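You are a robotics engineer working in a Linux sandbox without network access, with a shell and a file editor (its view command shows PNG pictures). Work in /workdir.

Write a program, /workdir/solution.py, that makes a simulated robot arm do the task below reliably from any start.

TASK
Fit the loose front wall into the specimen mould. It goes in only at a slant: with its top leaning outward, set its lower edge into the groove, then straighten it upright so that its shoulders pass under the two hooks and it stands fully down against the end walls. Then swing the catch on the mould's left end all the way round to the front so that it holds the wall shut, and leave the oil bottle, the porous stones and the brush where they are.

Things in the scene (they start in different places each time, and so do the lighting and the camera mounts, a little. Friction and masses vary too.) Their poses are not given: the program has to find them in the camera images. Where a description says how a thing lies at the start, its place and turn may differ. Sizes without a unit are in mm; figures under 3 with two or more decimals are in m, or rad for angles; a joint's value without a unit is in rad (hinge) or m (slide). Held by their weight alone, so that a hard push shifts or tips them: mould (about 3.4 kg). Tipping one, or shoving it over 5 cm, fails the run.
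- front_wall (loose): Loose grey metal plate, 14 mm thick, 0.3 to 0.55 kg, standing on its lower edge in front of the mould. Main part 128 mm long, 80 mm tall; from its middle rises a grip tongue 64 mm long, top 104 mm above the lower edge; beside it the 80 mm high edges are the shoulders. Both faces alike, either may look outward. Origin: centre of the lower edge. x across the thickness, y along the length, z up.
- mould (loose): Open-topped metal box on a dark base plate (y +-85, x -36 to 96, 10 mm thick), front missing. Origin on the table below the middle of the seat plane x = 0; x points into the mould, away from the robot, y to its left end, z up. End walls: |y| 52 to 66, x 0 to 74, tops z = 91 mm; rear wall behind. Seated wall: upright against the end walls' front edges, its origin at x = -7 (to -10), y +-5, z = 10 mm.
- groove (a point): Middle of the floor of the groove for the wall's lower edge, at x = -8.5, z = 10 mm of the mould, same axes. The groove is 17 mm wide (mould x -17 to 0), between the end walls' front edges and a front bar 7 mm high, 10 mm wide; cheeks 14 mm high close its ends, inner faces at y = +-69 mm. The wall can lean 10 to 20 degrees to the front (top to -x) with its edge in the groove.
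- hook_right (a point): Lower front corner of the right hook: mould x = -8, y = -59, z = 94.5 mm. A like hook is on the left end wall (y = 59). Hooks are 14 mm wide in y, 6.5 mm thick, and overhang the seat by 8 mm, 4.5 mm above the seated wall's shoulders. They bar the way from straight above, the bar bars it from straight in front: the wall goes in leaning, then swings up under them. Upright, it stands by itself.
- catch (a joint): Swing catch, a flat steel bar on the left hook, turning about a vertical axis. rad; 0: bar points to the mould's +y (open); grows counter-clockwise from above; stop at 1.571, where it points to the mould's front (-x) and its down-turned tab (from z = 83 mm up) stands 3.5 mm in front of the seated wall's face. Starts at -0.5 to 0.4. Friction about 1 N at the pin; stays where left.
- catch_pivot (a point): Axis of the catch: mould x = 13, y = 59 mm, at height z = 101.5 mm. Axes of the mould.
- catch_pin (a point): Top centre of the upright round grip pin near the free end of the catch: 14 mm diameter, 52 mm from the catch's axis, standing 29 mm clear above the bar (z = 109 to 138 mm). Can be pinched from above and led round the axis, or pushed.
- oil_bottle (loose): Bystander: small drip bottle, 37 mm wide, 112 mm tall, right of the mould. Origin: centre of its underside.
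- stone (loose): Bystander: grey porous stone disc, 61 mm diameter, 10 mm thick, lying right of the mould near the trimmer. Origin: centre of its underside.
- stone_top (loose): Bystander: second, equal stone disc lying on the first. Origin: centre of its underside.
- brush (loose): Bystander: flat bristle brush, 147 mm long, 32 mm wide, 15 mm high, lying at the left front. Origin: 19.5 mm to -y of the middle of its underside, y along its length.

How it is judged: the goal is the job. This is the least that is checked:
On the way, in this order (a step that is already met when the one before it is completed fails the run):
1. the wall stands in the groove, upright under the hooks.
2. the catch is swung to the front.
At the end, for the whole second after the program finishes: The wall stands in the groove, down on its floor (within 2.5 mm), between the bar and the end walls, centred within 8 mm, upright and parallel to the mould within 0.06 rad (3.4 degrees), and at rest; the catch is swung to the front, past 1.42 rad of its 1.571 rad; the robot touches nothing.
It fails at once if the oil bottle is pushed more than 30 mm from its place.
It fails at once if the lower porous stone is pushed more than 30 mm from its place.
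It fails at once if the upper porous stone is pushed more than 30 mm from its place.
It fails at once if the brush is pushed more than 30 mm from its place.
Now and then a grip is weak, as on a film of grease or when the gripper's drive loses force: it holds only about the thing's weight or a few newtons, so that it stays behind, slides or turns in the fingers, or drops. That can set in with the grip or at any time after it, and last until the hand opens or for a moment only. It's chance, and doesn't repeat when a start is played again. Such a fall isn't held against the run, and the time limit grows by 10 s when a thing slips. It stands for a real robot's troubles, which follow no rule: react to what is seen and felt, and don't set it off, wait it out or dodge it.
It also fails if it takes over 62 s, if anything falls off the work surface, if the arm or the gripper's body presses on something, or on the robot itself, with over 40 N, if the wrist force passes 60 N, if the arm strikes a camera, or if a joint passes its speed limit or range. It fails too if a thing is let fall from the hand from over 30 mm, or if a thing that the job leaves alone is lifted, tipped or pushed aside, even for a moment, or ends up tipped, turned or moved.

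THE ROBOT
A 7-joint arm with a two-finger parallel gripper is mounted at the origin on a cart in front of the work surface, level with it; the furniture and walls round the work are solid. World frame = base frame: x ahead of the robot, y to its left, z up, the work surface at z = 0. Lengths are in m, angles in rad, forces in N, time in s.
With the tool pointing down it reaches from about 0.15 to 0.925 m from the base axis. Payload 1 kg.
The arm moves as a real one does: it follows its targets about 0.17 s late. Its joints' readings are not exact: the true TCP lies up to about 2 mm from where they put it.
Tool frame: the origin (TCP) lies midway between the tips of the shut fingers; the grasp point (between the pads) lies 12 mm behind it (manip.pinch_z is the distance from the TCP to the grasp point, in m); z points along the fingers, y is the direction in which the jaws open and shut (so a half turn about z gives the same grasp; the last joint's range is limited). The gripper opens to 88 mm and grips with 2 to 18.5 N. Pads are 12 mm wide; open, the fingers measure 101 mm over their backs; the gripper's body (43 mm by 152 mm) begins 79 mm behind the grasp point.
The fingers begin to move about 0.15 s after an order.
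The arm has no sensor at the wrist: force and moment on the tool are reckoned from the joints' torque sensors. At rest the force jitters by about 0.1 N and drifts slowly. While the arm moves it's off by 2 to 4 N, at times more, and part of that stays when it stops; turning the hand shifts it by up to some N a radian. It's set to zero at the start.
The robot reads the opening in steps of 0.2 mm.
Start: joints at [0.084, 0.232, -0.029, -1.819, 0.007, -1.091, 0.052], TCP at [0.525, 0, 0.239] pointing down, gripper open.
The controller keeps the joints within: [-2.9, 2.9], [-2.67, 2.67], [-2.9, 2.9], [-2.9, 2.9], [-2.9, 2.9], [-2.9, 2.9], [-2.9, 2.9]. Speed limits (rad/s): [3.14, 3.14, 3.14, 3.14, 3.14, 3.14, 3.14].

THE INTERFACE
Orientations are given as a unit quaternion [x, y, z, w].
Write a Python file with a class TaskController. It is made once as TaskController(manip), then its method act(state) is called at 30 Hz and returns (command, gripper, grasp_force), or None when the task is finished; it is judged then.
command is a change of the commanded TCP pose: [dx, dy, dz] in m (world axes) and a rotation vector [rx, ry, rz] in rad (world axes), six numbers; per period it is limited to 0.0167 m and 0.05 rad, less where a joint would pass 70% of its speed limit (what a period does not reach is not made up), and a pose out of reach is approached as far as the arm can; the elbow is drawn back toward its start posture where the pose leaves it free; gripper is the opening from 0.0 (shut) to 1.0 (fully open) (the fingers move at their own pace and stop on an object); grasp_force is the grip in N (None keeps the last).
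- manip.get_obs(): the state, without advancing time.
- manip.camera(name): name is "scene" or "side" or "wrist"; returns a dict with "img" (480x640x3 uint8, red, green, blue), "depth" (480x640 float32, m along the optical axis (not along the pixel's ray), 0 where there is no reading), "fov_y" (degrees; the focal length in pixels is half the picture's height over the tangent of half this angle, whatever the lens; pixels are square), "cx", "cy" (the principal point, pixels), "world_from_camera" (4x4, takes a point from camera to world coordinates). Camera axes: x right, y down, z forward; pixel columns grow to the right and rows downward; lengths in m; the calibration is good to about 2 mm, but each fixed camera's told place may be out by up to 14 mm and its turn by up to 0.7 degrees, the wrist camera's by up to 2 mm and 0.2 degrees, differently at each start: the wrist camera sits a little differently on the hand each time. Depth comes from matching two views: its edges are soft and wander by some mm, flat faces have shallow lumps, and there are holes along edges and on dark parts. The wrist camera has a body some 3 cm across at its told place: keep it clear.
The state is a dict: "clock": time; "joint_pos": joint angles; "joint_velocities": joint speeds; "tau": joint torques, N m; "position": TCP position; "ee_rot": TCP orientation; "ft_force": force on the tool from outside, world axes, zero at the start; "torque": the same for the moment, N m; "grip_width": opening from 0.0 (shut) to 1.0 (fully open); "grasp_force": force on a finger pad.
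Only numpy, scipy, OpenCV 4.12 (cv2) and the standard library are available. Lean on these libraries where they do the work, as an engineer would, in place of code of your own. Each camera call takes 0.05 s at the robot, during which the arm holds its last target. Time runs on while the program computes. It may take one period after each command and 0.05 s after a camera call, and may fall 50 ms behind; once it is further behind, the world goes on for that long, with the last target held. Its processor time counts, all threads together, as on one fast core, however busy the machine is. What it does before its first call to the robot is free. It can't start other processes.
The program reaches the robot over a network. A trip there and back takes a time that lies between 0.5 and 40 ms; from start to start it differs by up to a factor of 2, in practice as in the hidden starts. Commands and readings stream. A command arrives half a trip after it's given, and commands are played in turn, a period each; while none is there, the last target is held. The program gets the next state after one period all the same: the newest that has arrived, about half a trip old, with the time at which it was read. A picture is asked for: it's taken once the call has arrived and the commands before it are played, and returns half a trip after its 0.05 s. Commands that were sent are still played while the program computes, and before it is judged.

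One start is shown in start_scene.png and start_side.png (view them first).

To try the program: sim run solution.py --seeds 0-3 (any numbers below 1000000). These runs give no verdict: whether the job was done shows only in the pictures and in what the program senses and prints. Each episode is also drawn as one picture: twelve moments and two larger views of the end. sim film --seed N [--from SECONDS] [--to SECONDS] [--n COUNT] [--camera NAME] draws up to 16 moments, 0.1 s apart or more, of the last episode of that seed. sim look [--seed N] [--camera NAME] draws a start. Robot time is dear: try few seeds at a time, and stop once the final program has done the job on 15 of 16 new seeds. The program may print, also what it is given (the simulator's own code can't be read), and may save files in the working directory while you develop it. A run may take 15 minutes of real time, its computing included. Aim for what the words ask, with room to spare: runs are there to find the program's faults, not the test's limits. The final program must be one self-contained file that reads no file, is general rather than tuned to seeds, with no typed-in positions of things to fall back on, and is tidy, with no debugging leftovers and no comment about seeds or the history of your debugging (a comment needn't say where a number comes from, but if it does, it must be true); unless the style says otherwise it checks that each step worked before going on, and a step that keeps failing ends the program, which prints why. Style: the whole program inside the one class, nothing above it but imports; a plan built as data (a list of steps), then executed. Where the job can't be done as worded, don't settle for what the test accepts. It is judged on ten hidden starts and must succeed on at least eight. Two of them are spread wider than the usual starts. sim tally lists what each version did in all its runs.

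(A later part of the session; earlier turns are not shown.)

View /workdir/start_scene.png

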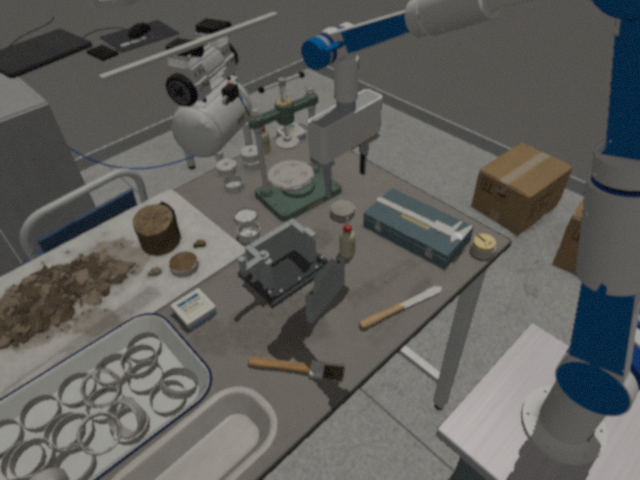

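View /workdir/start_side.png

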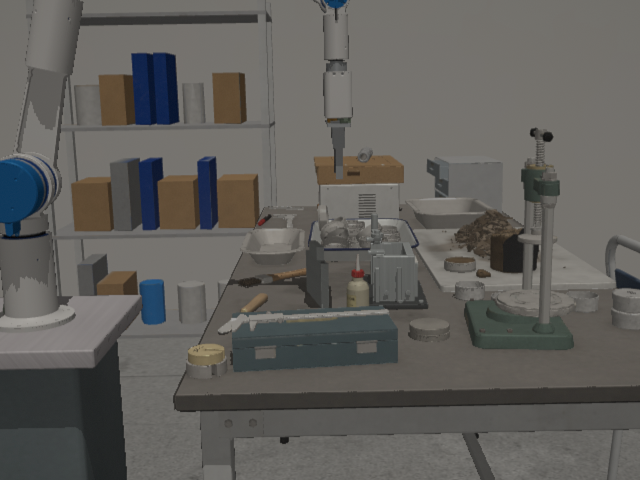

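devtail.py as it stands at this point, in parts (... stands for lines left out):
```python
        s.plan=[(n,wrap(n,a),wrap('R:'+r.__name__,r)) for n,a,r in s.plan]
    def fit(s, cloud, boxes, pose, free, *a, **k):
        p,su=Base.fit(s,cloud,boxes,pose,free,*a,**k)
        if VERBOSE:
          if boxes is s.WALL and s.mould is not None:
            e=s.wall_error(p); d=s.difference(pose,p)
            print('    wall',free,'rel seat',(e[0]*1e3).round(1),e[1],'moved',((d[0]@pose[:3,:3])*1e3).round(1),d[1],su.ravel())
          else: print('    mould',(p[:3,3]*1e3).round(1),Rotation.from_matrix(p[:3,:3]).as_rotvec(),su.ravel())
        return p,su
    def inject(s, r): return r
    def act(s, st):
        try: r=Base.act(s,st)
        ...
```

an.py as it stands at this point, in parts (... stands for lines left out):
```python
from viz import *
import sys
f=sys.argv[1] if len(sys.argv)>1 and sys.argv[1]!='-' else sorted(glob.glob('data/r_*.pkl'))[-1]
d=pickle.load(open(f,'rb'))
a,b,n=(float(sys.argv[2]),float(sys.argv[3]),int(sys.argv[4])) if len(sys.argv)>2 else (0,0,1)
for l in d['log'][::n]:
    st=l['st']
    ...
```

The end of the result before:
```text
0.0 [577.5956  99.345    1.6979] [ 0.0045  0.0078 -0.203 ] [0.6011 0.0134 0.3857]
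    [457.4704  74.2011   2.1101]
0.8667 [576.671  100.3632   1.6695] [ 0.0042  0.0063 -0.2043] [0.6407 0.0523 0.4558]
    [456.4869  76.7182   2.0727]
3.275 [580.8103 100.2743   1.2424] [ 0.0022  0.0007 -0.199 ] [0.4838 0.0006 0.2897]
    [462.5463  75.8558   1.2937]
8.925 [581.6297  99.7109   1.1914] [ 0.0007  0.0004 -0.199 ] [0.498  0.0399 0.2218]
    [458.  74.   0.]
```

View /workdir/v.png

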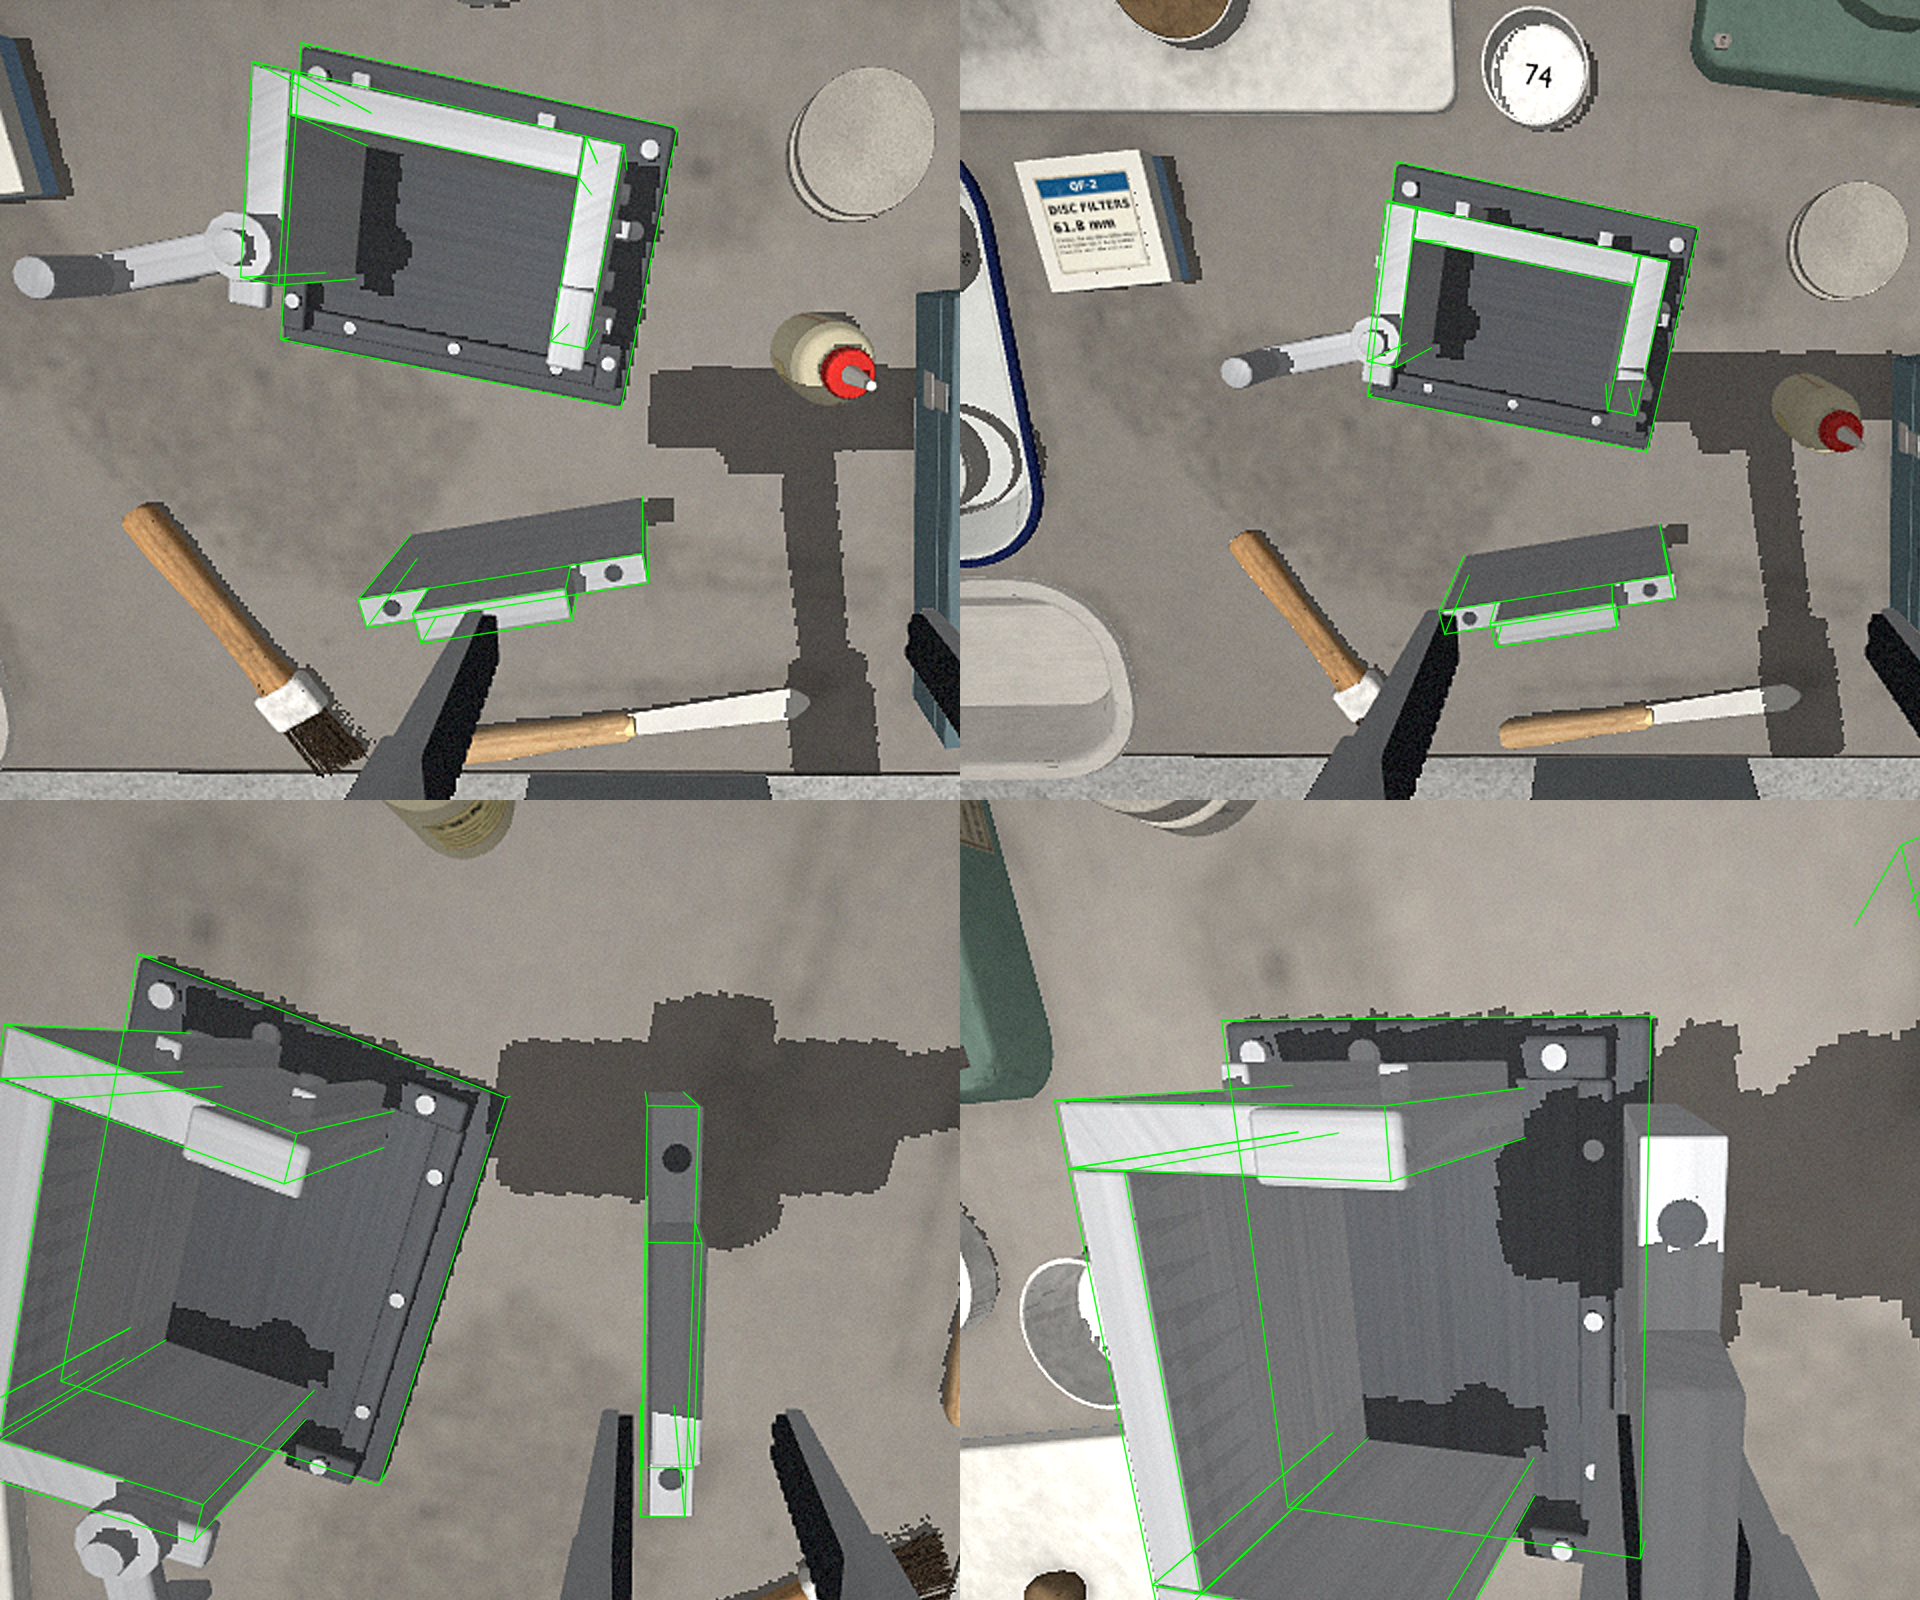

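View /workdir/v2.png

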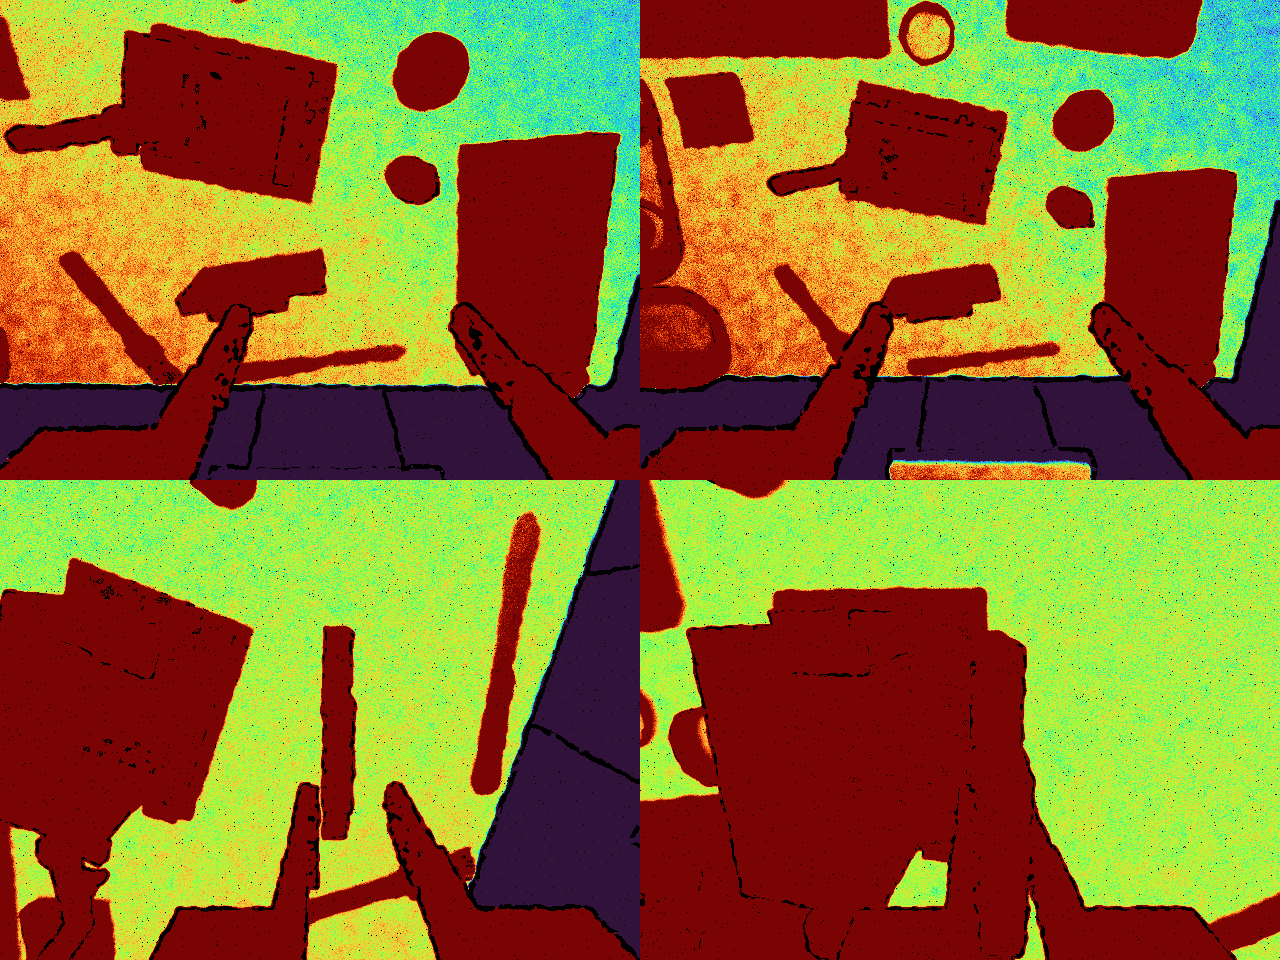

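```bash
cd /workdir; cat > solution.py <<'E'
import itertools

import cv2
import numpy as np
from scipy.spatial.transform import Rotation


class TaskController:
    """Fits the front wall into the mould and swings the catch shut.

    Poses are 4x4 matrices, lengths are in m. Steps are generators that yield one
    command per period and raise Fault when their own check fails.
    """

    class Fault(Exception):
        """A step did not reach its result."""

    RATE = 30.0
    STROKE = 0.088
    TRIES = 4

    # Boxes (x0, x1, y0, y1, z0, z1), each in its thing's own frame.
    WALL = np.array([[-7, 7, -64, 64, 0, 80], [-7, 7, -32, 32, 80, 104]]) / 1000
    MOULD = np.array([[0, 74, 52, 66, 10, 91], [0, 74, -66, -52, 10, 91],
                      [60, 74, -52, 52, 10, 91], [-36, 96, -85, 85, 0, 10]]) / 1000
    THICKNESS = 0.014
    FLOOR = 0.010
    PIVOT = np.array([0.013, 0.059, 0.0])
    PIN_ARM = 0.052
    PIN_TOP = 0.138
    PIN_DIAMETER = 0.014
    CATCH_STOP = 1.571

    # The fingers reach far down the wall and it is carried low: this holds it
    # stiffly at a slant, and if it slides it lands while still between the pads.
    GRIP_HEIGHT = 0.050
    CARRY_HEIGHT = 0.023
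    CLEAR_HEIGHT = 0.160
    PINCH_HEIGHT = 0.119
    STAGING_GAP = 0.045
    LEAN = np.radians(13)
    WALL_FORCE = 18.5
    PIN_FORCE = 4.0
    SURVEY_SHIFTS = [(0.04, 0.04, 0.07), (-0.02, 0.04, 0.10), (0.06, 0.12, 0.10), (0.02, -0.04, 0.10)]

    def __init__(self, manip):
        cv2.setNumThreads(1)
        self.manip = manip
        self.plan = [
            # name, action, recovery (which returns the name of the step to go on with)
            ("survey", self.survey, self.start_over),
            ("grasp", self.grasp_wall, self.start_over),
            ("carry", self.carry_wall, self.regrasp),
            ("set in", self.set_wall_in, self.regrasp),
            ("straighten", self.straighten_wall, self.regrasp),
            ("release", self.release_wall, self.reassess),
            ("swing catch", self.swing_catch, self.reassess),
            ("inspect", self.inspect, self.reassess),
        ]
        self.failures = {name: 0 for name, _, _ in self.plan}
        self.state = self.home = self.target = None
        self.opening, self.force = self.STROKE, self.WALL_FORCE
        self.free_force, self.give = None, np.zeros(3)
        self.mount = self.correction = None
        self.mould = self.wall = self.held = self.catch = self.obstacles = None
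        self.commands = self.execute()

    def act(self, state):
        self.state = state
        return next(self.commands, None)

    def execute(self):
        self.home = self.target = self.tool()
        self.calibrate()
        names = list(self.failures)
        index = 0
        while index < len(self.plan):
            name, action, recovery = self.plan[index]
            try:
                yield from action()
                index += 1
            except self.Fault as fault:
                self.failures[name] += 1
                print(f"{self.state['clock']:.1f} s: '{name}' failed: {fault}.")
                yield from self.halt()
                if self.failures[name] >= self.TRIES:
                    print(f"Giving up: '{name}' failed {self.TRIES} times.")
                    return
                index = names.index((yield from recovery()))
        print(f"{self.state['clock']:.1f} s: the wall is seated and the catch is shut.")

    def require(self, condition, reason):
        if not condition:
            raise self.Fault(reason)

    # ---------------------------------------------------------------- steps

    def survey(self):
        """Finds the mould, the wall and whatever else stands up, from high above."""
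        self.opening = self.STROKE
        yield from self.move(self.pose(self.SURVEY_SHIFTS[self.failures["survey"]]) @ self.home, speed=0.3)
        yield from self.settle()
        cloud, _ = self.look()
        points = cloud[0]
        rims = points[(points[:, 2] > 0.074) & (points[:, 2] < 0.120)]
        score, mould = self.match_outline(rims, self.MOULD[:3], np.arange(-1.2, 1.2, 0.08))
        self.require(score > 0.5, "the mould is not to be seen")
        self.mould, _ = self.fit(cloud, self.MOULD, mould, "xyzc")
        rims = rims[self.distance(self.local(self.mould, rims), [[-0.003, 0.085, -0.072, 0.072, 0, 1]]) > 0]
        # The wall looks the same after a half turn; these turns keep the last joint in range.
        score, wall = self.match_outline(rims, self.WALL[:1], np.arange(-1.0, np.pi - 1.0, 0.08))
        self.require(score > 0.4, "no standing wall is to be seen")
        self.wall, _ = self.fit(cloud, self.WALL, wall, "xyzc")
        others = self.local(self.mould, points[self.distance(self.local(self.wall, points), self.WALL) > 0.010])
        others = others[(others[:, 2] > self.CARRY_HEIGHT - 0.004) & (others[:, 2] < self.CLEAR_HEIGHT)]
        self.obstacles = np.unique(np.round(others * [250, 250, 0]), axis=0) / 250 + [0, 0, 0.05]

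    def grasp_wall(self):
        """Takes the wall across its thickness, down over the tongue."""
        self.opening = self.THICKNESS + 0.012
        yield from self.move(self.wall @ self.grip(self.CLEAR_HEIGHT), speed=0.3)
        yield from self.settle()
        cloud, _ = self.look()
        self.locate_mould(cloud)
        self.locate_tongue(cloud)
        yield from self.move(self.wall @ self.grip(0.120), speed=0.15)
        yield from self.move(self.wall @ self.grip(self.GRIP_HEIGHT), speed=0.12, limit=9)
        yield from self.close_on_wall()

    def carry_wall(self):
        """Lifts the wall, takes it in front of the groove and leans it."""
        self.check_grip()
        wall = self.tool() @ self.held
        if self.in_groove(wall):
            return
        lift = self.CARRY_HEIGHT - self.FLOOR
        lifted = self.pose([0, 0, self.mould[2, 3] + self.CARRY_HEIGHT - wall[2, 3]]) @ wall
        yield from self.move_wall(lifted, speed=0.05)
        yield from self.wait(0.2)
        self.check_grip()
        for via in self.route(lifted, self.groove_pose(self.STAGING_GAP, lift, 0)):
            yield from self.move_wall(via, speed=0.08)
        yield from self.move_wall(self.groove_pose(self.STAGING_GAP, lift, self.LEAN), speed=0.05)
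        yield from self.settle()

    def set_wall_in(self):
        """Brings the leaning wall's lower edge up to the end walls and down along them into the groove."""
        cloud, self.held = self.check_grip()
        self.locate_mould(cloud)
        self.free_force = np.array(self.state["ft_force"])
        if self.in_groove(self.tool() @ self.held):
            return
        gap = -0.001 * self.failures["set in"]
        yield from self.move_wall(self.groove_pose(gap, self.CARRY_HEIGHT - self.FLOOR, self.LEAN), speed=0.05)
        yield from self.wait(0.2)
        yield from self.move_wall(self.groove_pose(gap, -0.0005, self.LEAN), speed=0.025)
        yield from self.wait(0.3)
        _, self.held = self.check_grip()
        self.require(self.in_groove(self.tool() @ self.held), "the lower edge is not down in the groove")

    def straighten_wall(self):
        """Swings the wall up about its lower edge and feels for the end walls."""
        yield from self.move_wall(self.groove_pose(0.0003, -0.0007, 0), speed=0.035)
        yield from self.wait(0.3)
        from_wall = np.linalg.inv(self.held)
        for gap in np.arange(0.0003, -0.004, -0.00015):
            if (self.free_force - self.state["ft_force"]) @ self.mould[:3, 0] > 3.0:
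                break
            yield self.send(self.groove_pose(gap, -0.0007, 0) @ from_wall)
        _, self.held = self.check_grip()
        self.require_seated(self.tool() @ self.held)

    def release_wall(self):
        """Lets go and checks that the wall stands seated by itself."""
        self.stiffen()
        yield from self.set_fingers(self.THICKNESS + 0.016)
        yield from self.wait(0.2)
        yield from self.rise()
        yield from self.view_mould()
        self.require_seated(self.wall)

    def swing_catch(self):
        """Pinches the pin and leads it round the pivot, yielding as it nears the stop."""
        start, near, end = self.catch, max(self.catch, self.CATCH_STOP - 0.2), self.CATCH_STOP + 0.03
        self.opening = self.PIN_DIAMETER + 0.020
        yield from self.move(self.pin_pose(start, self.CLEAR_HEIGHT), speed=0.25)
        yield from self.settle(0.001)
        yield from self.move(self.pin_pose(start, self.PINCH_HEIGHT), speed=0.1, limit=9)
        yield from self.settle(0.001)
        self.force = self.PIN_FORCE
        width = yield from self.set_fingers(0)
        self.require(abs(width - self.PIN_DIAMETER) < 0.003, "the pin is not between the fingers")
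        yield from self.follow(lambda s: self.pin_pose(start + s * (near - start), self.PINCH_HEIGHT),
                               0.3 + 1.4 * (near - start), limit=18)
        yield from self.wait(0.2)
        self.free_force = np.array(self.state["ft_force"])
        yield from self.follow(lambda s: self.pin_pose(near + s * (end - near), self.PINCH_HEIGHT), 0.7, limit=12)
        yield from self.wait(0.3)
        self.stiffen()
        yield from self.set_fingers(self.PIN_DIAMETER + 0.016)
        yield from self.rise()

    def inspect(self):
        """Checks the finished job from clear above."""
        yield from self.view_mould()
        self.require_seated(self.wall)
        self.require(self.catch is not None, "the catch's pin is not to be seen")
        self.require(self.catch > self.CATCH_STOP - 0.06, f"the catch stands at {self.catch:.2f} rad")

    # ----------------------------------------------------------- recoveries

    def start_over(self):
        yield from self.withdraw()
        return "survey"

    def regrasp(self):
        """Sets the wall down where it is and takes a fresh grip, the fingers staying close round it."""
        wall = self.search_hand()
        if wall is not None:
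            corners = wall[2, 3] + wall[2, 1] * self.WALL[0, 2:4]
            drop = corners.min() - self.mould[2, 3] + 0.001
            try:
                yield from self.move(self.pose([0, 0, -drop]) @ self.goal(), speed=0.03, limit=7)
                yield from self.wait(0.2)
            except self.Fault:
                yield from self.halt()
            yield from self.set_fingers(self.THICKNESS + 0.005)
            wall = self.search_hand()
        if wall is not None:
            try:
                yield from self.move(wall @ self.grip(self.GRIP_HEIGHT), speed=0.06, limit=9)
                yield from self.close_on_wall()
                return "carry"
            except self.Fault as fault:
                print(f"No fresh grip: {fault}.")
                yield from self.halt()
        return (yield from self.reassess())

    def reassess(self):
        """Looks at the mould with an empty hand to see what is left to do."""
        yield from self.withdraw()
        try:
            yield from self.view_mould()
        except self.Fault:
            return "survey"
        return "swing catch" if self.is_seated(self.wall) else "grasp"

    # ------------------------------------------------------------- handling

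    def close_on_wall(self):
        yield from self.settle()
        self.force = self.WALL_FORCE
        width = yield from self.set_fingers(0)
        self.require(abs(width - self.THICKNESS) < 0.003, f"the fingers closed to {width * 1000:.1f} mm")
        cloud, tool = self.look()
        wall, support = self.fit(cloud, self.WALL, tool @ np.linalg.inv(self.grip(self.GRIP_HEIGHT)), "yza")
        self.require(support[1, 2] > 300, "the wall is not to be seen between the fingers")
        self.held = np.linalg.inv(tool) @ wall

    def move_wall(self, goal, speed):
        """Takes the held wall to a pose, looking at it now and then and whenever its weight seems to change."""
        start, from_wall = self.goal() @ self.held, np.linalg.inv(self.held)
        path = self.follow(lambda s: self.blend(start, goal, s) @ from_wall,
                           self.duration(start, goal, speed, 8 * speed), limit=14)
        seen = self.state
        for command in path:
            yield command
            since = self.state["clock"] - seen["clock"]
            if since > 0.5 or (since > 0.2 and self.state["ft_force"][2] - seen["ft_force"][2] > 1.5):
                self.check_grip()
                seen = self.state

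    def route(self, start, goal):
        """Poses that take the wall from start to goal, with a detour if something stands close to the way."""
        def cost(stops):
            legs = list(zip([start, *stops], stops))
            samples = [np.linalg.inv(self.mould) @ self.blend(a, b, s) for a, b in legs for s in np.linspace(0, 1, 9)]
            gaps = np.array([self.distance(self.local(pose, nearby), self.WALL[:1]).min(initial=1) for pose in samples])
            length = sum(np.linalg.norm(b[:3, 3] - a[:3, 3]) for a, b in legs)
            return length + 0.03 * len(legs) + 100 * np.mean(np.maximum(0.015 - gaps, 0)), gaps.min()

        middle = self.local(self.mould, (start[:3, 3] + goal[:3, 3]) / 2)
        nearby = self.obstacles[np.linalg.norm(self.obstacles - middle, axis=1) < 0.2]
        if cost([goal])[1] > 0.012:
            return [goal]
        routes = [[goal]]
        for x, y, share in itertools.product((-0.04, -0.02, 0.0, 0.02), (-0.03, 0.0, 0.03, 0.06), (0, 0.5, 1)):
            via = self.blend(start, goal, share)
            via[:3, 3] = start[:3, 3] + self.mould[:3, :3] @ [x, y, 0]
            routes.append([via, goal])
        return min(routes, key=cost)

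    def withdraw(self):
        yield from self.set_fingers(max(self.opening, self.THICKNESS + 0.014))
        yield from self.rise()

    def rise(self):
        """Draws the hand back along its fingers until it is above everything."""
        goal = self.goal()
        back = (self.CLEAR_HEIGHT - goal[2, 3]) / goal[2, 2]
        if back < 0:
            yield from self.move(goal @ self.pose([0, 0, back]), speed=0.18)

    def grip(self, height):
        """The hand in the wall's frame: pointing down, jaws across it, camera to the right."""
        return self.pose([0, 0, height], [0, 0, -np.pi / 2]) @ self.pose(rotvec=[np.pi, 0, 0])

    def groove_pose(self, gap, lift, lean):
        """The wall with its lower edge `gap` from the end walls and `lift` above the groove's floor."""
        toe = self.pose([-gap - self.THICKNESS * np.cos(lean), 0, self.FLOOR + lift], [0, -lean, 0])
        return self.mould @ toe @ self.pose([self.THICKNESS / 2, 0, 0])

    def pin_pose(self, angle, height):
        """The hand over the catch's pin, jaws about along the pin's path."""
        place = self.PIVOT + self.PIN_ARM * np.array([-np.sin(angle), np.cos(angle), 0])
        return self.mould @ self.pose(place, [0, 0, max(angle, 0.0)]) @ self.grip(height)

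    def wall_error(self, wall):
        """Shift and turn of the wall from its seat, in the mould's axes."""
        return self.difference(np.eye(4), np.linalg.inv(self.groove_pose(0, 0, 0)) @ wall)

    def in_groove(self, wall):
        shift, _ = self.wall_error(wall)
        return abs(shift[0] + 0.001) < 0.005 and abs(shift[1]) < 0.007 and shift[2] < 0.0045

    def is_seated(self, wall):
        shift, turn = self.wall_error(wall)
        return np.all(np.abs(shift) < [0.003, 0.006, 0.002]) and np.all(np.abs(turn) < 0.035)

    def require_seated(self, wall):
        shift, turn = self.wall_error(wall)
        self.require(self.is_seated(wall),
                     f"the wall is off its seat by {np.round(shift * 1000, 1)} mm and {np.round(turn, 3)} rad")

    # --------------------------------------------------------------- motion

    def tool(self):
        return self.pose(self.state["position"], Rotation.from_quat(self.state["ee_rot"]).as_rotvec())

    def goal(self):
        """The commanded pose without what the hand has yielded to contact."""
        return self.pose(-self.give) @ self.target

    def send(self, goal):
        """One period's command. While `free_force` is set, the hand yields like a spring to forces beyond it."""
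        if self.free_force is not None:
            push = self.state["ft_force"] - self.free_force
            self.give += 0.25 * ((push - np.clip(push, -2.0, 2.0)) / 3000 - self.give)
        goal = self.pose(self.give) @ goal
        shift, turn = self.difference(self.target, goal)
        share = 1 / max(1, np.linalg.norm(shift) / 0.016, np.linalg.norm(turn) / 0.048)
        command = share * np.concatenate([shift, self.target[:3, :3] @ turn])
        self.target = self.blend(self.target, goal, share)
        return command, self.opening / self.STROKE, self.force

    def stiffen(self):
        self.free_force, self.give = None, np.zeros(3)

    def follow(self, path, duration, limit=np.inf):
        """Runs along path(0..1) with a smooth start and stop, unless the force changes by over `limit`."""
        before = np.array(self.state["ft_force"])
        count = int(np.ceil(duration * self.RATE))
        for i in range(1, count + 1):
            self.require(np.linalg.norm(self.state["ft_force"] - before) < limit, "something is in the way")
            yield self.send(path(0.5 - 0.5 * np.cos(np.pi * i / count)))

    def move(self, goal, speed, limit=np.inf):
        start = self.goal()
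        yield from self.follow(lambda s: self.blend(start, goal, s), self.duration(start, goal, speed, 1.2), limit)

    def halt(self):
        """Takes the target back to where the hand is."""
        self.stiffen()
        here = self.tool()
        for _ in range(6):
            yield self.send(here)

    def wait(self, seconds):
        for _ in range(round(seconds * self.RATE)):
            yield self.send(self.goal())

    def settle(self, tolerance=0.0004):
        """Waits until the hand moves less than `tolerance` in a tenth of a second."""
        yield from self.wait(0.1)
        for _ in range(10):
            before = np.array(self.state["position"])
            yield from self.wait(0.1)
            if np.linalg.norm(self.state["position"] - before) < tolerance:
                return

    def set_fingers(self, opening):
        """Orders an opening and returns the one at which the fingers come to rest."""
        self.opening = opening
        yield from self.wait(0.3)
        for _ in range(15):
            before = self.state["grip_width"]
            yield from self.wait(0.1)
            if abs(self.state["grip_width"] - before) * self.STROKE < 0.0003:
                break
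        return self.state["grip_width"] * self.STROKE

    # ----------------------------------------------------------- perception

    def calibrate(self):
        """Finds the camera on the hand; the open pads show how far its told place is out along the jaws."""
        shot = self.manip.camera("wrist")
        self.mount = np.linalg.inv(self.tool()) @ shot["world_from_camera"]
        points, normals = self.cloud(shot, self.mount, step=1)
        pads = (np.abs(points[:, 0]) < 0.005) & (np.abs(points[:, 2] + 0.027) < 0.019) & (np.abs(normals[:, 1]) > 0.85)
        gaps = [points[pads, 1] - side * self.STROKE / 2 for side in (-1, 1)]
        gaps = [gap[np.abs(gap) < 0.005] for gap in gaps]
        errors = [np.median(gap) for gap in gaps if len(gap) > 20]
        self.correction = self.pose([0, -np.mean(errors) if errors else 0, 0])

    def look(self):
        """The wrist camera's points and normals in the world, and the hand's pose at that moment."""
        shot = self.manip.camera("wrist")
        tool = shot["world_from_camera"] @ np.linalg.inv(self.mount)
        return self.cloud(shot, tool @ self.correction @ self.mount), tool

    def locate_mould(self, cloud):
        mould, support = self.fit(cloud, self.MOULD, self.mould, "xyzc")
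        self.require(support[:3, 2].sum() > 150, "the mould is not where it was")
        self.mould = mould

    def locate_tongue(self, cloud):
        """Refines the wall's pose from above, where its faces are hidden, by the middle line of its tongue."""
        points = self.local(self.wall, cloud[0])
        top = points[(self.distance(points, [[-0.018, 0.018, -0.026, 0.026, 0.098, 0.110]]) < 0)
                     & (cloud[1] @ self.wall[:3, 2] > 0.9)]
        self.require(len(top) > 60, "the wall's tongue is not under the hand")
        self.wall, _ = self.fit(cloud, self.WALL, self.wall @ self.pose([top[:, 0].mean(), 0, 0]), "yz")

    def check_grip(self):
        """Makes sure that the wall has not slipped; returns the cloud and the wall's pose in the hand."""
        cloud, tool = self.look()
        wall, support = self.fit(cloud, self.WALL, tool @ self.held, "yza", reaches=(0.006, 0.003, 0.002))
        shift, turn = self.difference(tool @ self.held, wall)
        self.require(support[1, 2] > 300 and np.linalg.norm(shift) < 0.0025 and np.linalg.norm(turn) < 0.03,
                     "the wall has slipped in the fingers")
        return cloud, np.linalg.inv(tool) @ wall

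    def search_hand(self):
        """The wall's pose however it has slid or turned between the fingers, or None if it is gone."""
        (points, normals), tool = self.look()
        between = self.distance(self.local(tool, points), [[-0.1, 0.1, -0.012, 0.012, -0.09, 0.07]]) < 0
        cloud = points[between][::3], normals[between][::3]
        guesses = [tool @ np.linalg.inv(self.grip(0)) @ self.pose(rotvec=[turn, 0, 0]) @ self.pose([0, 0, -height])
                   for height in np.arange(0.035, 0.1, 0.012) for turn in (-0.4, -0.2, 0, 0.2, 0.4)]
        wall, support = max((self.fit(cloud, self.WALL, guess, "yza") for guess in guesses), key=lambda f: f[1].sum())
        return wall if support[1, 2] > 80 else None

    def view_mould(self):
        """Measures the mould, the wall in its groove and the catch from in front and above."""
        self.opening = self.STROKE
        yield from self.move(self.mould @ self.pose([-0.11, 0.085, 0]) @ self.grip(0.19), speed=0.25)
        yield from self.settle()
        cloud, _ = self.look()
        self.locate_mould(cloud)
        fits = [self.fit(cloud, self.WALL, self.groove_pose(0, 0, lean), "xzabc") for lean in (0, 0.12, 0.24, 0.36)]
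        self.wall, support = max(fits, key=lambda f: f[1].sum())
        self.require(support[1, 2] > 30, "the wall is not in the groove")
        points = self.local(self.mould, cloud[0]) - self.PIVOT
        top = points[(np.abs(points[:, 2] - self.PIN_TOP) < 0.003) & (cloud[1][:, 2] > 0.8)
                     & (np.abs(np.hypot(points[:, 0], points[:, 1]) - self.PIN_ARM) < 0.011)]
        self.require(len(top) > 10, "the catch's pin is not to be seen")
        x, y, _ = top.mean(axis=0)
        self.catch = np.arctan2(-x, y)

    @staticmethod
    def cloud(shot, camera, step=2):
        """Points and normals of a depth picture, less the smear along edges."""
        weight = cv2.blur((shot["depth"] > 0).astype(np.float32), (3, 3))
        depth = (cv2.blur(shot["depth"], (3, 3)) / np.maximum(weight, 0.1))[::step, ::step]
        focal = 240 / np.tan(np.radians(shot["fov_y"]) / 2)
        v, u = np.mgrid[:480:step, :640:step]
        grid = np.dstack([(u - shot["cx"]) / focal * depth, (v - shot["cy"]) / focal * depth, depth]).astype(np.float32)
        normals = np.cross(cv2.Sobel(grid, -1, 0, 1), cv2.Sobel(grid, -1, 1, 0))
        normals /= np.linalg.norm(normals, axis=2, keepdims=True) + 1e-12
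        facing = -np.sum(normals * grid, axis=2) / (np.linalg.norm(grid, axis=2) + 1e-9)
        keep = (cv2.erode(weight[::step, ::step], np.ones((3, 3))) > 0.6) & (facing > 0.2) & (depth < 0.7)
        return grid[keep] @ camera[:3, :3].T + camera[:3, 3], normals[keep] @ camera[:3, :3].T

    def match_outline(self, points, boxes, yaws):
        """Score and upright pose at which the boxes' plan view best covers the points."""
        best = (0.0, None)
        if len(points) == 0:
            return best
        cell, half = 0.003, 36
        corner = points[:, :2].min(axis=0) - half * cell
        index = ((points[:, :2] - corner) / cell).astype(int)
        plan = np.zeros(index.max(axis=0) + half + 1, np.float32)
        plan[index[:, 0], index[:, 1]] = 1
        x, y = np.mgrid[-half:half + 1, -half:half + 1] * cell
        cells = np.dstack([x, y, np.full_like(x, 0.05)])
        for yaw in yaws:
            gap = self.distance(self.local(self.pose(rotvec=[0, 0, yaw]), cells), boxes)
            template = ((gap < 0) - 0.5 * ((gap > 0.004) & (gap < 0.016))) / np.sum(gap < 0)
            _, score, _, (col, row) = cv2.minMaxLoc(cv2.matchTemplate(plan, template.astype(np.float32), cv2.TM_CCORR))
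            if score > best[0]:
                place = corner + (np.array([row, col]) + half + 0.5) * cell
                best = (score, self.pose([*place, 0], [0, 0, yaw]))
        return best

    def fit(self, cloud, boxes, pose, free, reaches=(0.008, 0.005, 0.003, 0.002, 0.002)):
        """Point-to-face ICP over the freedoms named in `free` (x, y, z and turns a, b, c about them).

        Returns the pose and the number of points lying on each box's x, y and z faces.
        """
        free = ["xyzabc".index(letter) for letter in free]
        damping = np.diag(np.array([3, 3, 3, 0.01, 0.01, 0.01])[free])
        near = self.distance(self.local(pose, cloud[0]), boxes) < 2 * reaches[0]
        world, world_normals = cloud[0][near], cloud[1][near]
        for reach in reaches:
            points, normals = self.local(pose, world), world_normals @ pose[:3, :3]
            axis = np.argmax(np.abs(normals), axis=1)
            along = np.eye(3)[axis]
            side = np.sum(normals * along, axis=1)
            error, box = np.full(len(points), np.inf), np.zeros(len(points), int)
            for i, (low, high) in enumerate(zip(boxes[:, ::2], boxes[:, 1::2])):
                over = np.all(((points > low + 0.001) & (points < high - 0.001)) | (along > 0), axis=1)
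                gap = np.sum(points * along, axis=1) - np.where(side > 0, high[axis], low[axis])
                closer = over & (np.abs(gap) < np.abs(error))
                error[closer], box[closer] = gap[closer], i
            on = (np.abs(error) < reach) & (np.abs(side) > 0.85)
            jacobian = np.hstack([along[on], np.cross(points[on], along[on])])[:, free]
            step = np.zeros(6)
            step[free] = np.linalg.solve(jacobian.T @ jacobian + damping, jacobian.T @ error[on])
            pose = pose @ self.pose(step[:3], step[3:])
        support = np.zeros((len(boxes), 3), int)
        np.add.at(support, (box[on], axis[on]), 1)
        return pose, support

    # ------------------------------------------------------------- geometry

    @staticmethod
    def pose(xyz=(0, 0, 0), rotvec=(0, 0, 0)):
        pose = np.eye(4)
        pose[:3, :3] = Rotation.from_rotvec(rotvec).as_matrix()
        pose[:3, 3] = xyz
        return pose

    @staticmethod
    def local(pose, points):
        return (points - pose[:3, 3]) @ pose[:3, :3]

    @staticmethod
    def distance(points, boxes):
        """Largest overshoot along an axis to the nearest box; negative inside."""
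        x, y, z = np.moveaxis(points, -1, 0)
        return np.min([np.maximum.reduce([x0 - x, x - x1, y0 - y, y - y1, z0 - z, z - z1])
                       for x0, x1, y0, y1, z0, z1 in boxes], axis=0)

    @staticmethod
    def difference(start, goal):
        """Shift (outer axes) and rotation vector (the start's axes) from one pose to another."""
        return goal[:3, 3] - start[:3, 3], Rotation.from_matrix(start[:3, :3].T @ goal[:3, :3]).as_rotvec()

    def blend(self, start, goal, share):
        shift, turn = self.difference(start, goal)
        return self.pose(share * shift) @ start @ self.pose(rotvec=share * turn)

    def duration(self, start, goal, speed, turn_speed):
        """Time that a smooth move takes with these peak speeds."""
        shift, turn = self.difference(start, goal)
        return max(0.3, np.pi / 2 * max(np.linalg.norm(shift) / speed, np.linalg.norm(turn) / turn_speed))
E
python3 - <<'E'
s=open('/workdir/devtail.py').read()
s=s.replace("        if VERBOSE:\n","        import sys\n        who=sys._getframe(1).f_code.co_name\n        if VERBOSE and who not in ('<genexpr>','<listcomp>') and (who!='check_grip' or np.linalg.norm(p[:3,3]-pose[:3,3])>.0007):\n")
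s=s.replace("    def inject(s, r)","""    def view_mould(s):
        yield from Base.view_mould(s)
        e=s.wall_error(s.wall); print('    VIEW wall',(e[0]*1e3).round(1),e[1],'catch %.3f'%s.catch)
    def search_hand(s):
        w=Base.search_hand(s)
        if w is not None:
            e=s.wall_error(w); h=np.linalg.inv(s.tool()@np.linalg.inv(s.grip(s.GRIP_HEIGHT)))@w
            print('    SEARCH %.2f'%s.state['clock'],(e[0]*1e3).round(1),e[1],'in hand',(h[:3,3]*1e3).round(1),Rotation.from_matrix(h[:3,:3]).as_rotvec())
        else: print('    SEARCH none')
        return w
    def route(s,a,b):
        r=Base.route(s,a,b)
        if len(r)>1: print('    DETOUR',s.wall_error(a),s.wall_error(r[0]))
        return r
    def inject(s, r)""")
open('/workdir/devtail.py','w').write(s)
E
cat solution.py devtail.py > dev.py; sim run dev.py --seeds 0-2
```

```text
seed 0: ran (28.39 s, 0.17 s of it while the program computed)
  peaks (forces smoothed over 0.04 s; joint_speed as a share of its limit): {'wrist_N': 7.43, 'joint_speed': 0.39}
  printed:
    0.00 survey
        mould [576.8 100.6   1.4] [ 0.     0.    -0.201] [   0  129   93    2   10   82   10    0  173   18   18 1489]
        wall xyzc rel seat [-105.5  -48.7   -9.3] [0.    0.    0.372] moved [-2.8  4.9  2.1] [ 0.     0.    -0.029] [659   2  49 137   4  70]
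    0.97 grasp
        mould [581.  100.1   1.2] [ 0.     0.    -0.196] [  58 1278  195   84  200  356 1962    0  673  165  155 2745]
        wall yz rel seat [-105.5  -47.5   -9.9] [0.    0.    0.368] moved [-0.  -0.6 -0.7] [0. 0. 0.] [  6   1 205   2  32 347]
        wall yza rel seat [-105.   -47.3   -9.9] [0.001 0.    0.368] moved [ 0.   0.1 -0.3] [0.002 0.    0.   ] [  19   16  777   25  254 1571]
    5.58 carry
    9.88 set in
        mould [581.9  99.5   1.2] [ 0.   0.  -0.2] [ 203 2074  284  346   80  543 4223    0  865  240  203 4669]
    13.08 straighten
    15.02 release
        mould [581.1  99.7   1.3] [ 0.     0.    -0.201] [   0   75  162    0  274  208 2315    0  651  185   15  703]
        wall xzabc rel seat [-0.1  0.   0.1] [-0.002  0.002 -0.001] moved [-0.1  0.   0.1] [-0.002  0.002 -0.001] [1434    0  267  353    2  460]
        wall xzabc rel seat [-0.1 -0.   0.1] [-0.002  0.002 -0.001] moved [-0.3 -0.  -0.7] [-0.002  0.122 -0.001] [1434    0  267  353    2  460]
        wall xzabc rel seat [-0.1 -0.   0.1] [-0.002  0.002 -0.001] moved [-0.7 -0.  -1.5] [-0.002  0.242 -0.001] [1434    0  267  353    2  229]
        wall xzabc rel seat [-0.1 -0.  -0.1] [-0.003  0.002 -0.001] moved [-1.4 -0.  -2.2] [-0.003  0.362 -0.   ] [1431    0   52   83    0    0]
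        VIEW wall [-0.1  0.   0.1] [-0.002  0.002 -0.001] catch 0.423
    17.93 swing catch
    24.38 inspect
        mould [581.1  99.9   1.3] [ 0.   0.  -0.2] [   0   60  164    0  268  237 2295    0  649  187    0  664]
        wall xzabc rel seat [-0.1  0.   0.1] [-0.     0.004 -0.004] moved [-0.1  0.   0.1] [-0.     0.004 -0.004] [1416    0  231  361    1  454]
        wall xzabc rel seat [-0.1  0.   0.1] [-0.     0.004 -0.004] moved [-0.3  0.  -0.7] [-0.     0.124 -0.004] [1416    0  231  361    1  454]
        wall xzabc rel seat [-0.1  0.   0.1] [ 0.     0.004 -0.004] moved [-0.7  0.  -1.4] [-0.     0.244 -0.004] [1417    0  229  362    1  221]
        wall xzabc rel seat [-0.2  0.   0. ] [ 0.001  0.006 -0.004] moved [-1.5  0.  -2.1] [ 0.     0.366 -0.004] [1414    0   46   80    0    0]
        VIEW wall [-0.1  0.   0.1] [-0.     0.004 -0.004] catch 1.587
    26.9 s: the wall is seated and the catch is shut.
    catch 1.5866804146110873 corr -0.0002602622257344561 maxq [0.591 0.536 0.207 2.112 0.099 1.263 2.228] /workdir/data/r_1799217613702.pkl
seed 1: ran (30.74 s)
  peaks (forces smoothed over 0.04 s; joint_speed as a share of its limit): {'wrist_N': 9.21, 'joint_speed': 0.38}
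  printed:
    0.00 survey
        mould [535.  170.1   2.5] [0.    0.    0.354] [   1  437   75    0  147   96   18    0  162    8   67 1278]
        wall xyzc rel seat [ -99.6 -108.   -10.1] [ 0.     0.    -0.262] moved [-2.2  3.8  2.4] [ 0.     0.    -0.028] [644   0  54 129   6  74]
    0.97 grasp
        mould [539.3 171.    1.7] [0.    0.    0.366] [  10   72    0  113  560  187  779    0  236   72  141 1700]
        wall yz rel seat [-100.9 -105.7  -10.2] [ 0.     0.    -0.273] moved [ 0.   1.4 -0.8] [0. 0. 0.] [  1   4 206   8  27 350]
        wall yza rel seat [-100.8 -106.4  -10.5] [-0.     0.001 -0.273] moved [-0.  -0.4 -0.4] [ 0.001 -0.     0.   ] [   5    7  764   35  259 1574]
    5.77 carry
    11.03 set in
        mould [538.3 170.1   0.9] [0.    0.    0.362] [ 215 2061  273  362   76  524 4187    0  848  171  200 4622]
    14.22 straighten
    16.14 release
        mould [537.4 169.9   0.9] [0.   0.   0.36] [   0   67  176    0  249  242 2338    0  664  201    5  743]
        wall xzabc rel seat [0.2 0.  0.2] [ 0.002 -0.001 -0.006] moved [0.2 0.  0.2] [ 0.002 -0.001 -0.006] [1460    0  267  380    3  446]
        wall xzabc rel seat [0.2 0.  0.2] [ 0.002 -0.001 -0.006] moved [ 0.1  0.  -0.7] [ 0.001  0.119 -0.006] [1460    0  267  380    3  446]
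        wall xzabc rel seat [0.2 0.  0.2] [ 0.002 -0.001 -0.006] moved [-0.3  0.  -1.4] [ 0.001  0.239 -0.006] [1461    0  267  380    3  208]
        wall xzabc rel seat [0.3 0.  0.2] [ 0.005 -0.003 -0.006] moved [-0.9  0.  -2. ] [ 0.004  0.357 -0.007] [1462    0   51   88    0    0]
        VIEW wall [0.2 0.  0.2] [ 0.002 -0.001 -0.006] catch -0.232
    19.26 swing catch
    26.84 inspect
        mould [537.3 170.    1. ] [0.   0.   0.36] [   0   57  170    0  281  247 2358    0  623  217    0  700]
        wall xzabc rel seat [ 0.2 -0.   0.1] [ 0.003  0.    -0.002] moved [ 0.2 -0.   0.1] [ 0.003  0.    -0.002] [1428    0  242  386    2  458]
        wall xzabc rel seat [0.2 0.  0.1] [ 0.003  0.    -0.002] moved [ 0.1  0.  -0.7] [ 0.003  0.12  -0.002] [1428    0  242  386    2  458]
        wall xzabc rel seat [0.2 0.  0.1] [ 0.003  0.    -0.002] moved [-0.4  0.  -1.5] [ 0.003  0.24  -0.003] [1428    0  241  386    2  216]
        wall xzabc rel seat [0.3 0.  0.3] [ 0.003 -0.002 -0.002] moved [-0.9  0.  -2. ] [ 0.003  0.358 -0.002] [1436    0   45   84    0    0]
        VIEW wall [ 0.2 -0.   0.1] [ 0.003  0.    -0.002] catch 1.576
    29.3 s: the wall is seated and the catch is shut.
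    catch 1.5764155318061697 corr 0.0019174991063518054 maxq [0.687 0.5   0.18  2.176 0.082 1.262 1.764] /workdir/data/r_1799217615946.pkl
seed 2: ran (30.23 s)
  peaks (forces smoothed over 0.04 s; joint_speed as a share of its limit): {'wrist_N': 7.66, 'joint_speed': 0.38}
  printed:
    0.00 survey
        mould [577.3 137.4  -1.6] [ 0.    0.   -0.15] [   0  312  100    1   10   90   16    0  182   40   19 1384]
        wall xyzc rel seat [-93.8 -98.2  -9. ] [ 0.     0.    -0.319] moved [-3.  -0.5 -0.6] [ 0.     0.    -0.029] [603   0  54 120   7  80]
    0.97 grasp
        mould [584.4 138.8  -1.4] [ 0.     0.    -0.153] [   0  118    0  122  526  174  750    0  211   49  113 1551]
        wall yz rel seat [-93.3 -97.3  -9.2] [ 0.     0.    -0.316] moved [0.  5.6 0.1] [0. 0. 0.] [  0   6 174   3  37 349]
        wall yza rel seat [-92.9 -97.3  -8.6] [-0.001  0.001 -0.316] moved [ 0.  -0.   0.5] [ 0.001 -0.     0.   ] [  15    5  795   44  270 1608]
    6.30 carry
    11.16 set in
        mould [583.1 138.6  -0.9] [ 0.     0.    -0.157] [ 226 2156  298  361   66  554 4324    0  888  155  205 4735]
    14.33 straighten
    16.25 release
        mould [581.4 138.   -1.4] [ 0.     0.    -0.157] [   0   64  163    0  331  218 2311    0  643  180   10  662]
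        wall xzabc rel seat [-1.  -0.   0.5] [0.001 0.009 0.003] moved [-1.  -0.   0.5] [0.001 0.009 0.003] [1466    0  242  387    1  459]
        wall xzabc rel seat [-1.  -0.   0.5] [0.001 0.009 0.003] moved [-1.1 -0.  -0.2] [0.001 0.129 0.002] [1466    0  242  387    1  459]
        wall xzabc rel seat [-1.  -0.   0.4] [0.    0.009 0.003] moved [-1.5 -0.  -0.9] [0.001 0.249 0.002] [1465    0  242  385    1  224]
        wall xzabc rel seat [-1.  -0.   0.3] [-0.     0.01   0.002] moved [-2.2 -0.  -1.5] [0.    0.37  0.002] [1460    0   49  104    0    0]
        VIEW wall [-1.  -0.   0.5] [0.001 0.009 0.003] catch 0.147
    19.40 swing catch
    26.35 inspect
        mould [581.4 138.1  -1.4] [ 0.     0.    -0.156] [   0   60  165    0  270  252 2321    0  660  143    0  588]
        wall xzabc rel seat [-0.6  0.   0.6] [-0.     0.004 -0.002] moved [-0.6  0.   0.6] [-0.     0.004 -0.002] [1423    0  239  379    1  450]
        wall xzabc rel seat [-0.6  0.   0.6] [-0.     0.004 -0.002] moved [-0.7  0.  -0.2] [-0.     0.124 -0.002] [1423    0  239  379    1  450]
        wall xzabc rel seat [-0.6  0.   0.6] [-0.     0.004 -0.002] moved [-1.   0.  -0.9] [-0.     0.244 -0.002] [1423    0  239  379    1  224]
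        wall xzabc rel seat [-0.6  0.   0.4] [-0.001  0.003 -0.002] moved [-1.7  0.  -1.6] [-0.001  0.363 -0.001] [1418    0   47  102    0    0]
        VIEW wall [-0.6  0.   0.6] [-0.     0.004 -0.002] catch 1.559
    28.9 s: the wall is seated and the catch is shut.
    catch 1.5586642109948416 corr 0.00020992560030399024 maxq [0.646 0.557 0.216 2.095 0.147 1.262 2.25 ] /workdir/data/r_1799217618537.pkl
seed 0 drawn, picture: /workdir/pics/film_7_0.png
seed 1 drawn, picture: /workdir/pics/film_7_1.png
seed 2 drawn, picture: /workdir/pics/film_7_2.png
3 run
```

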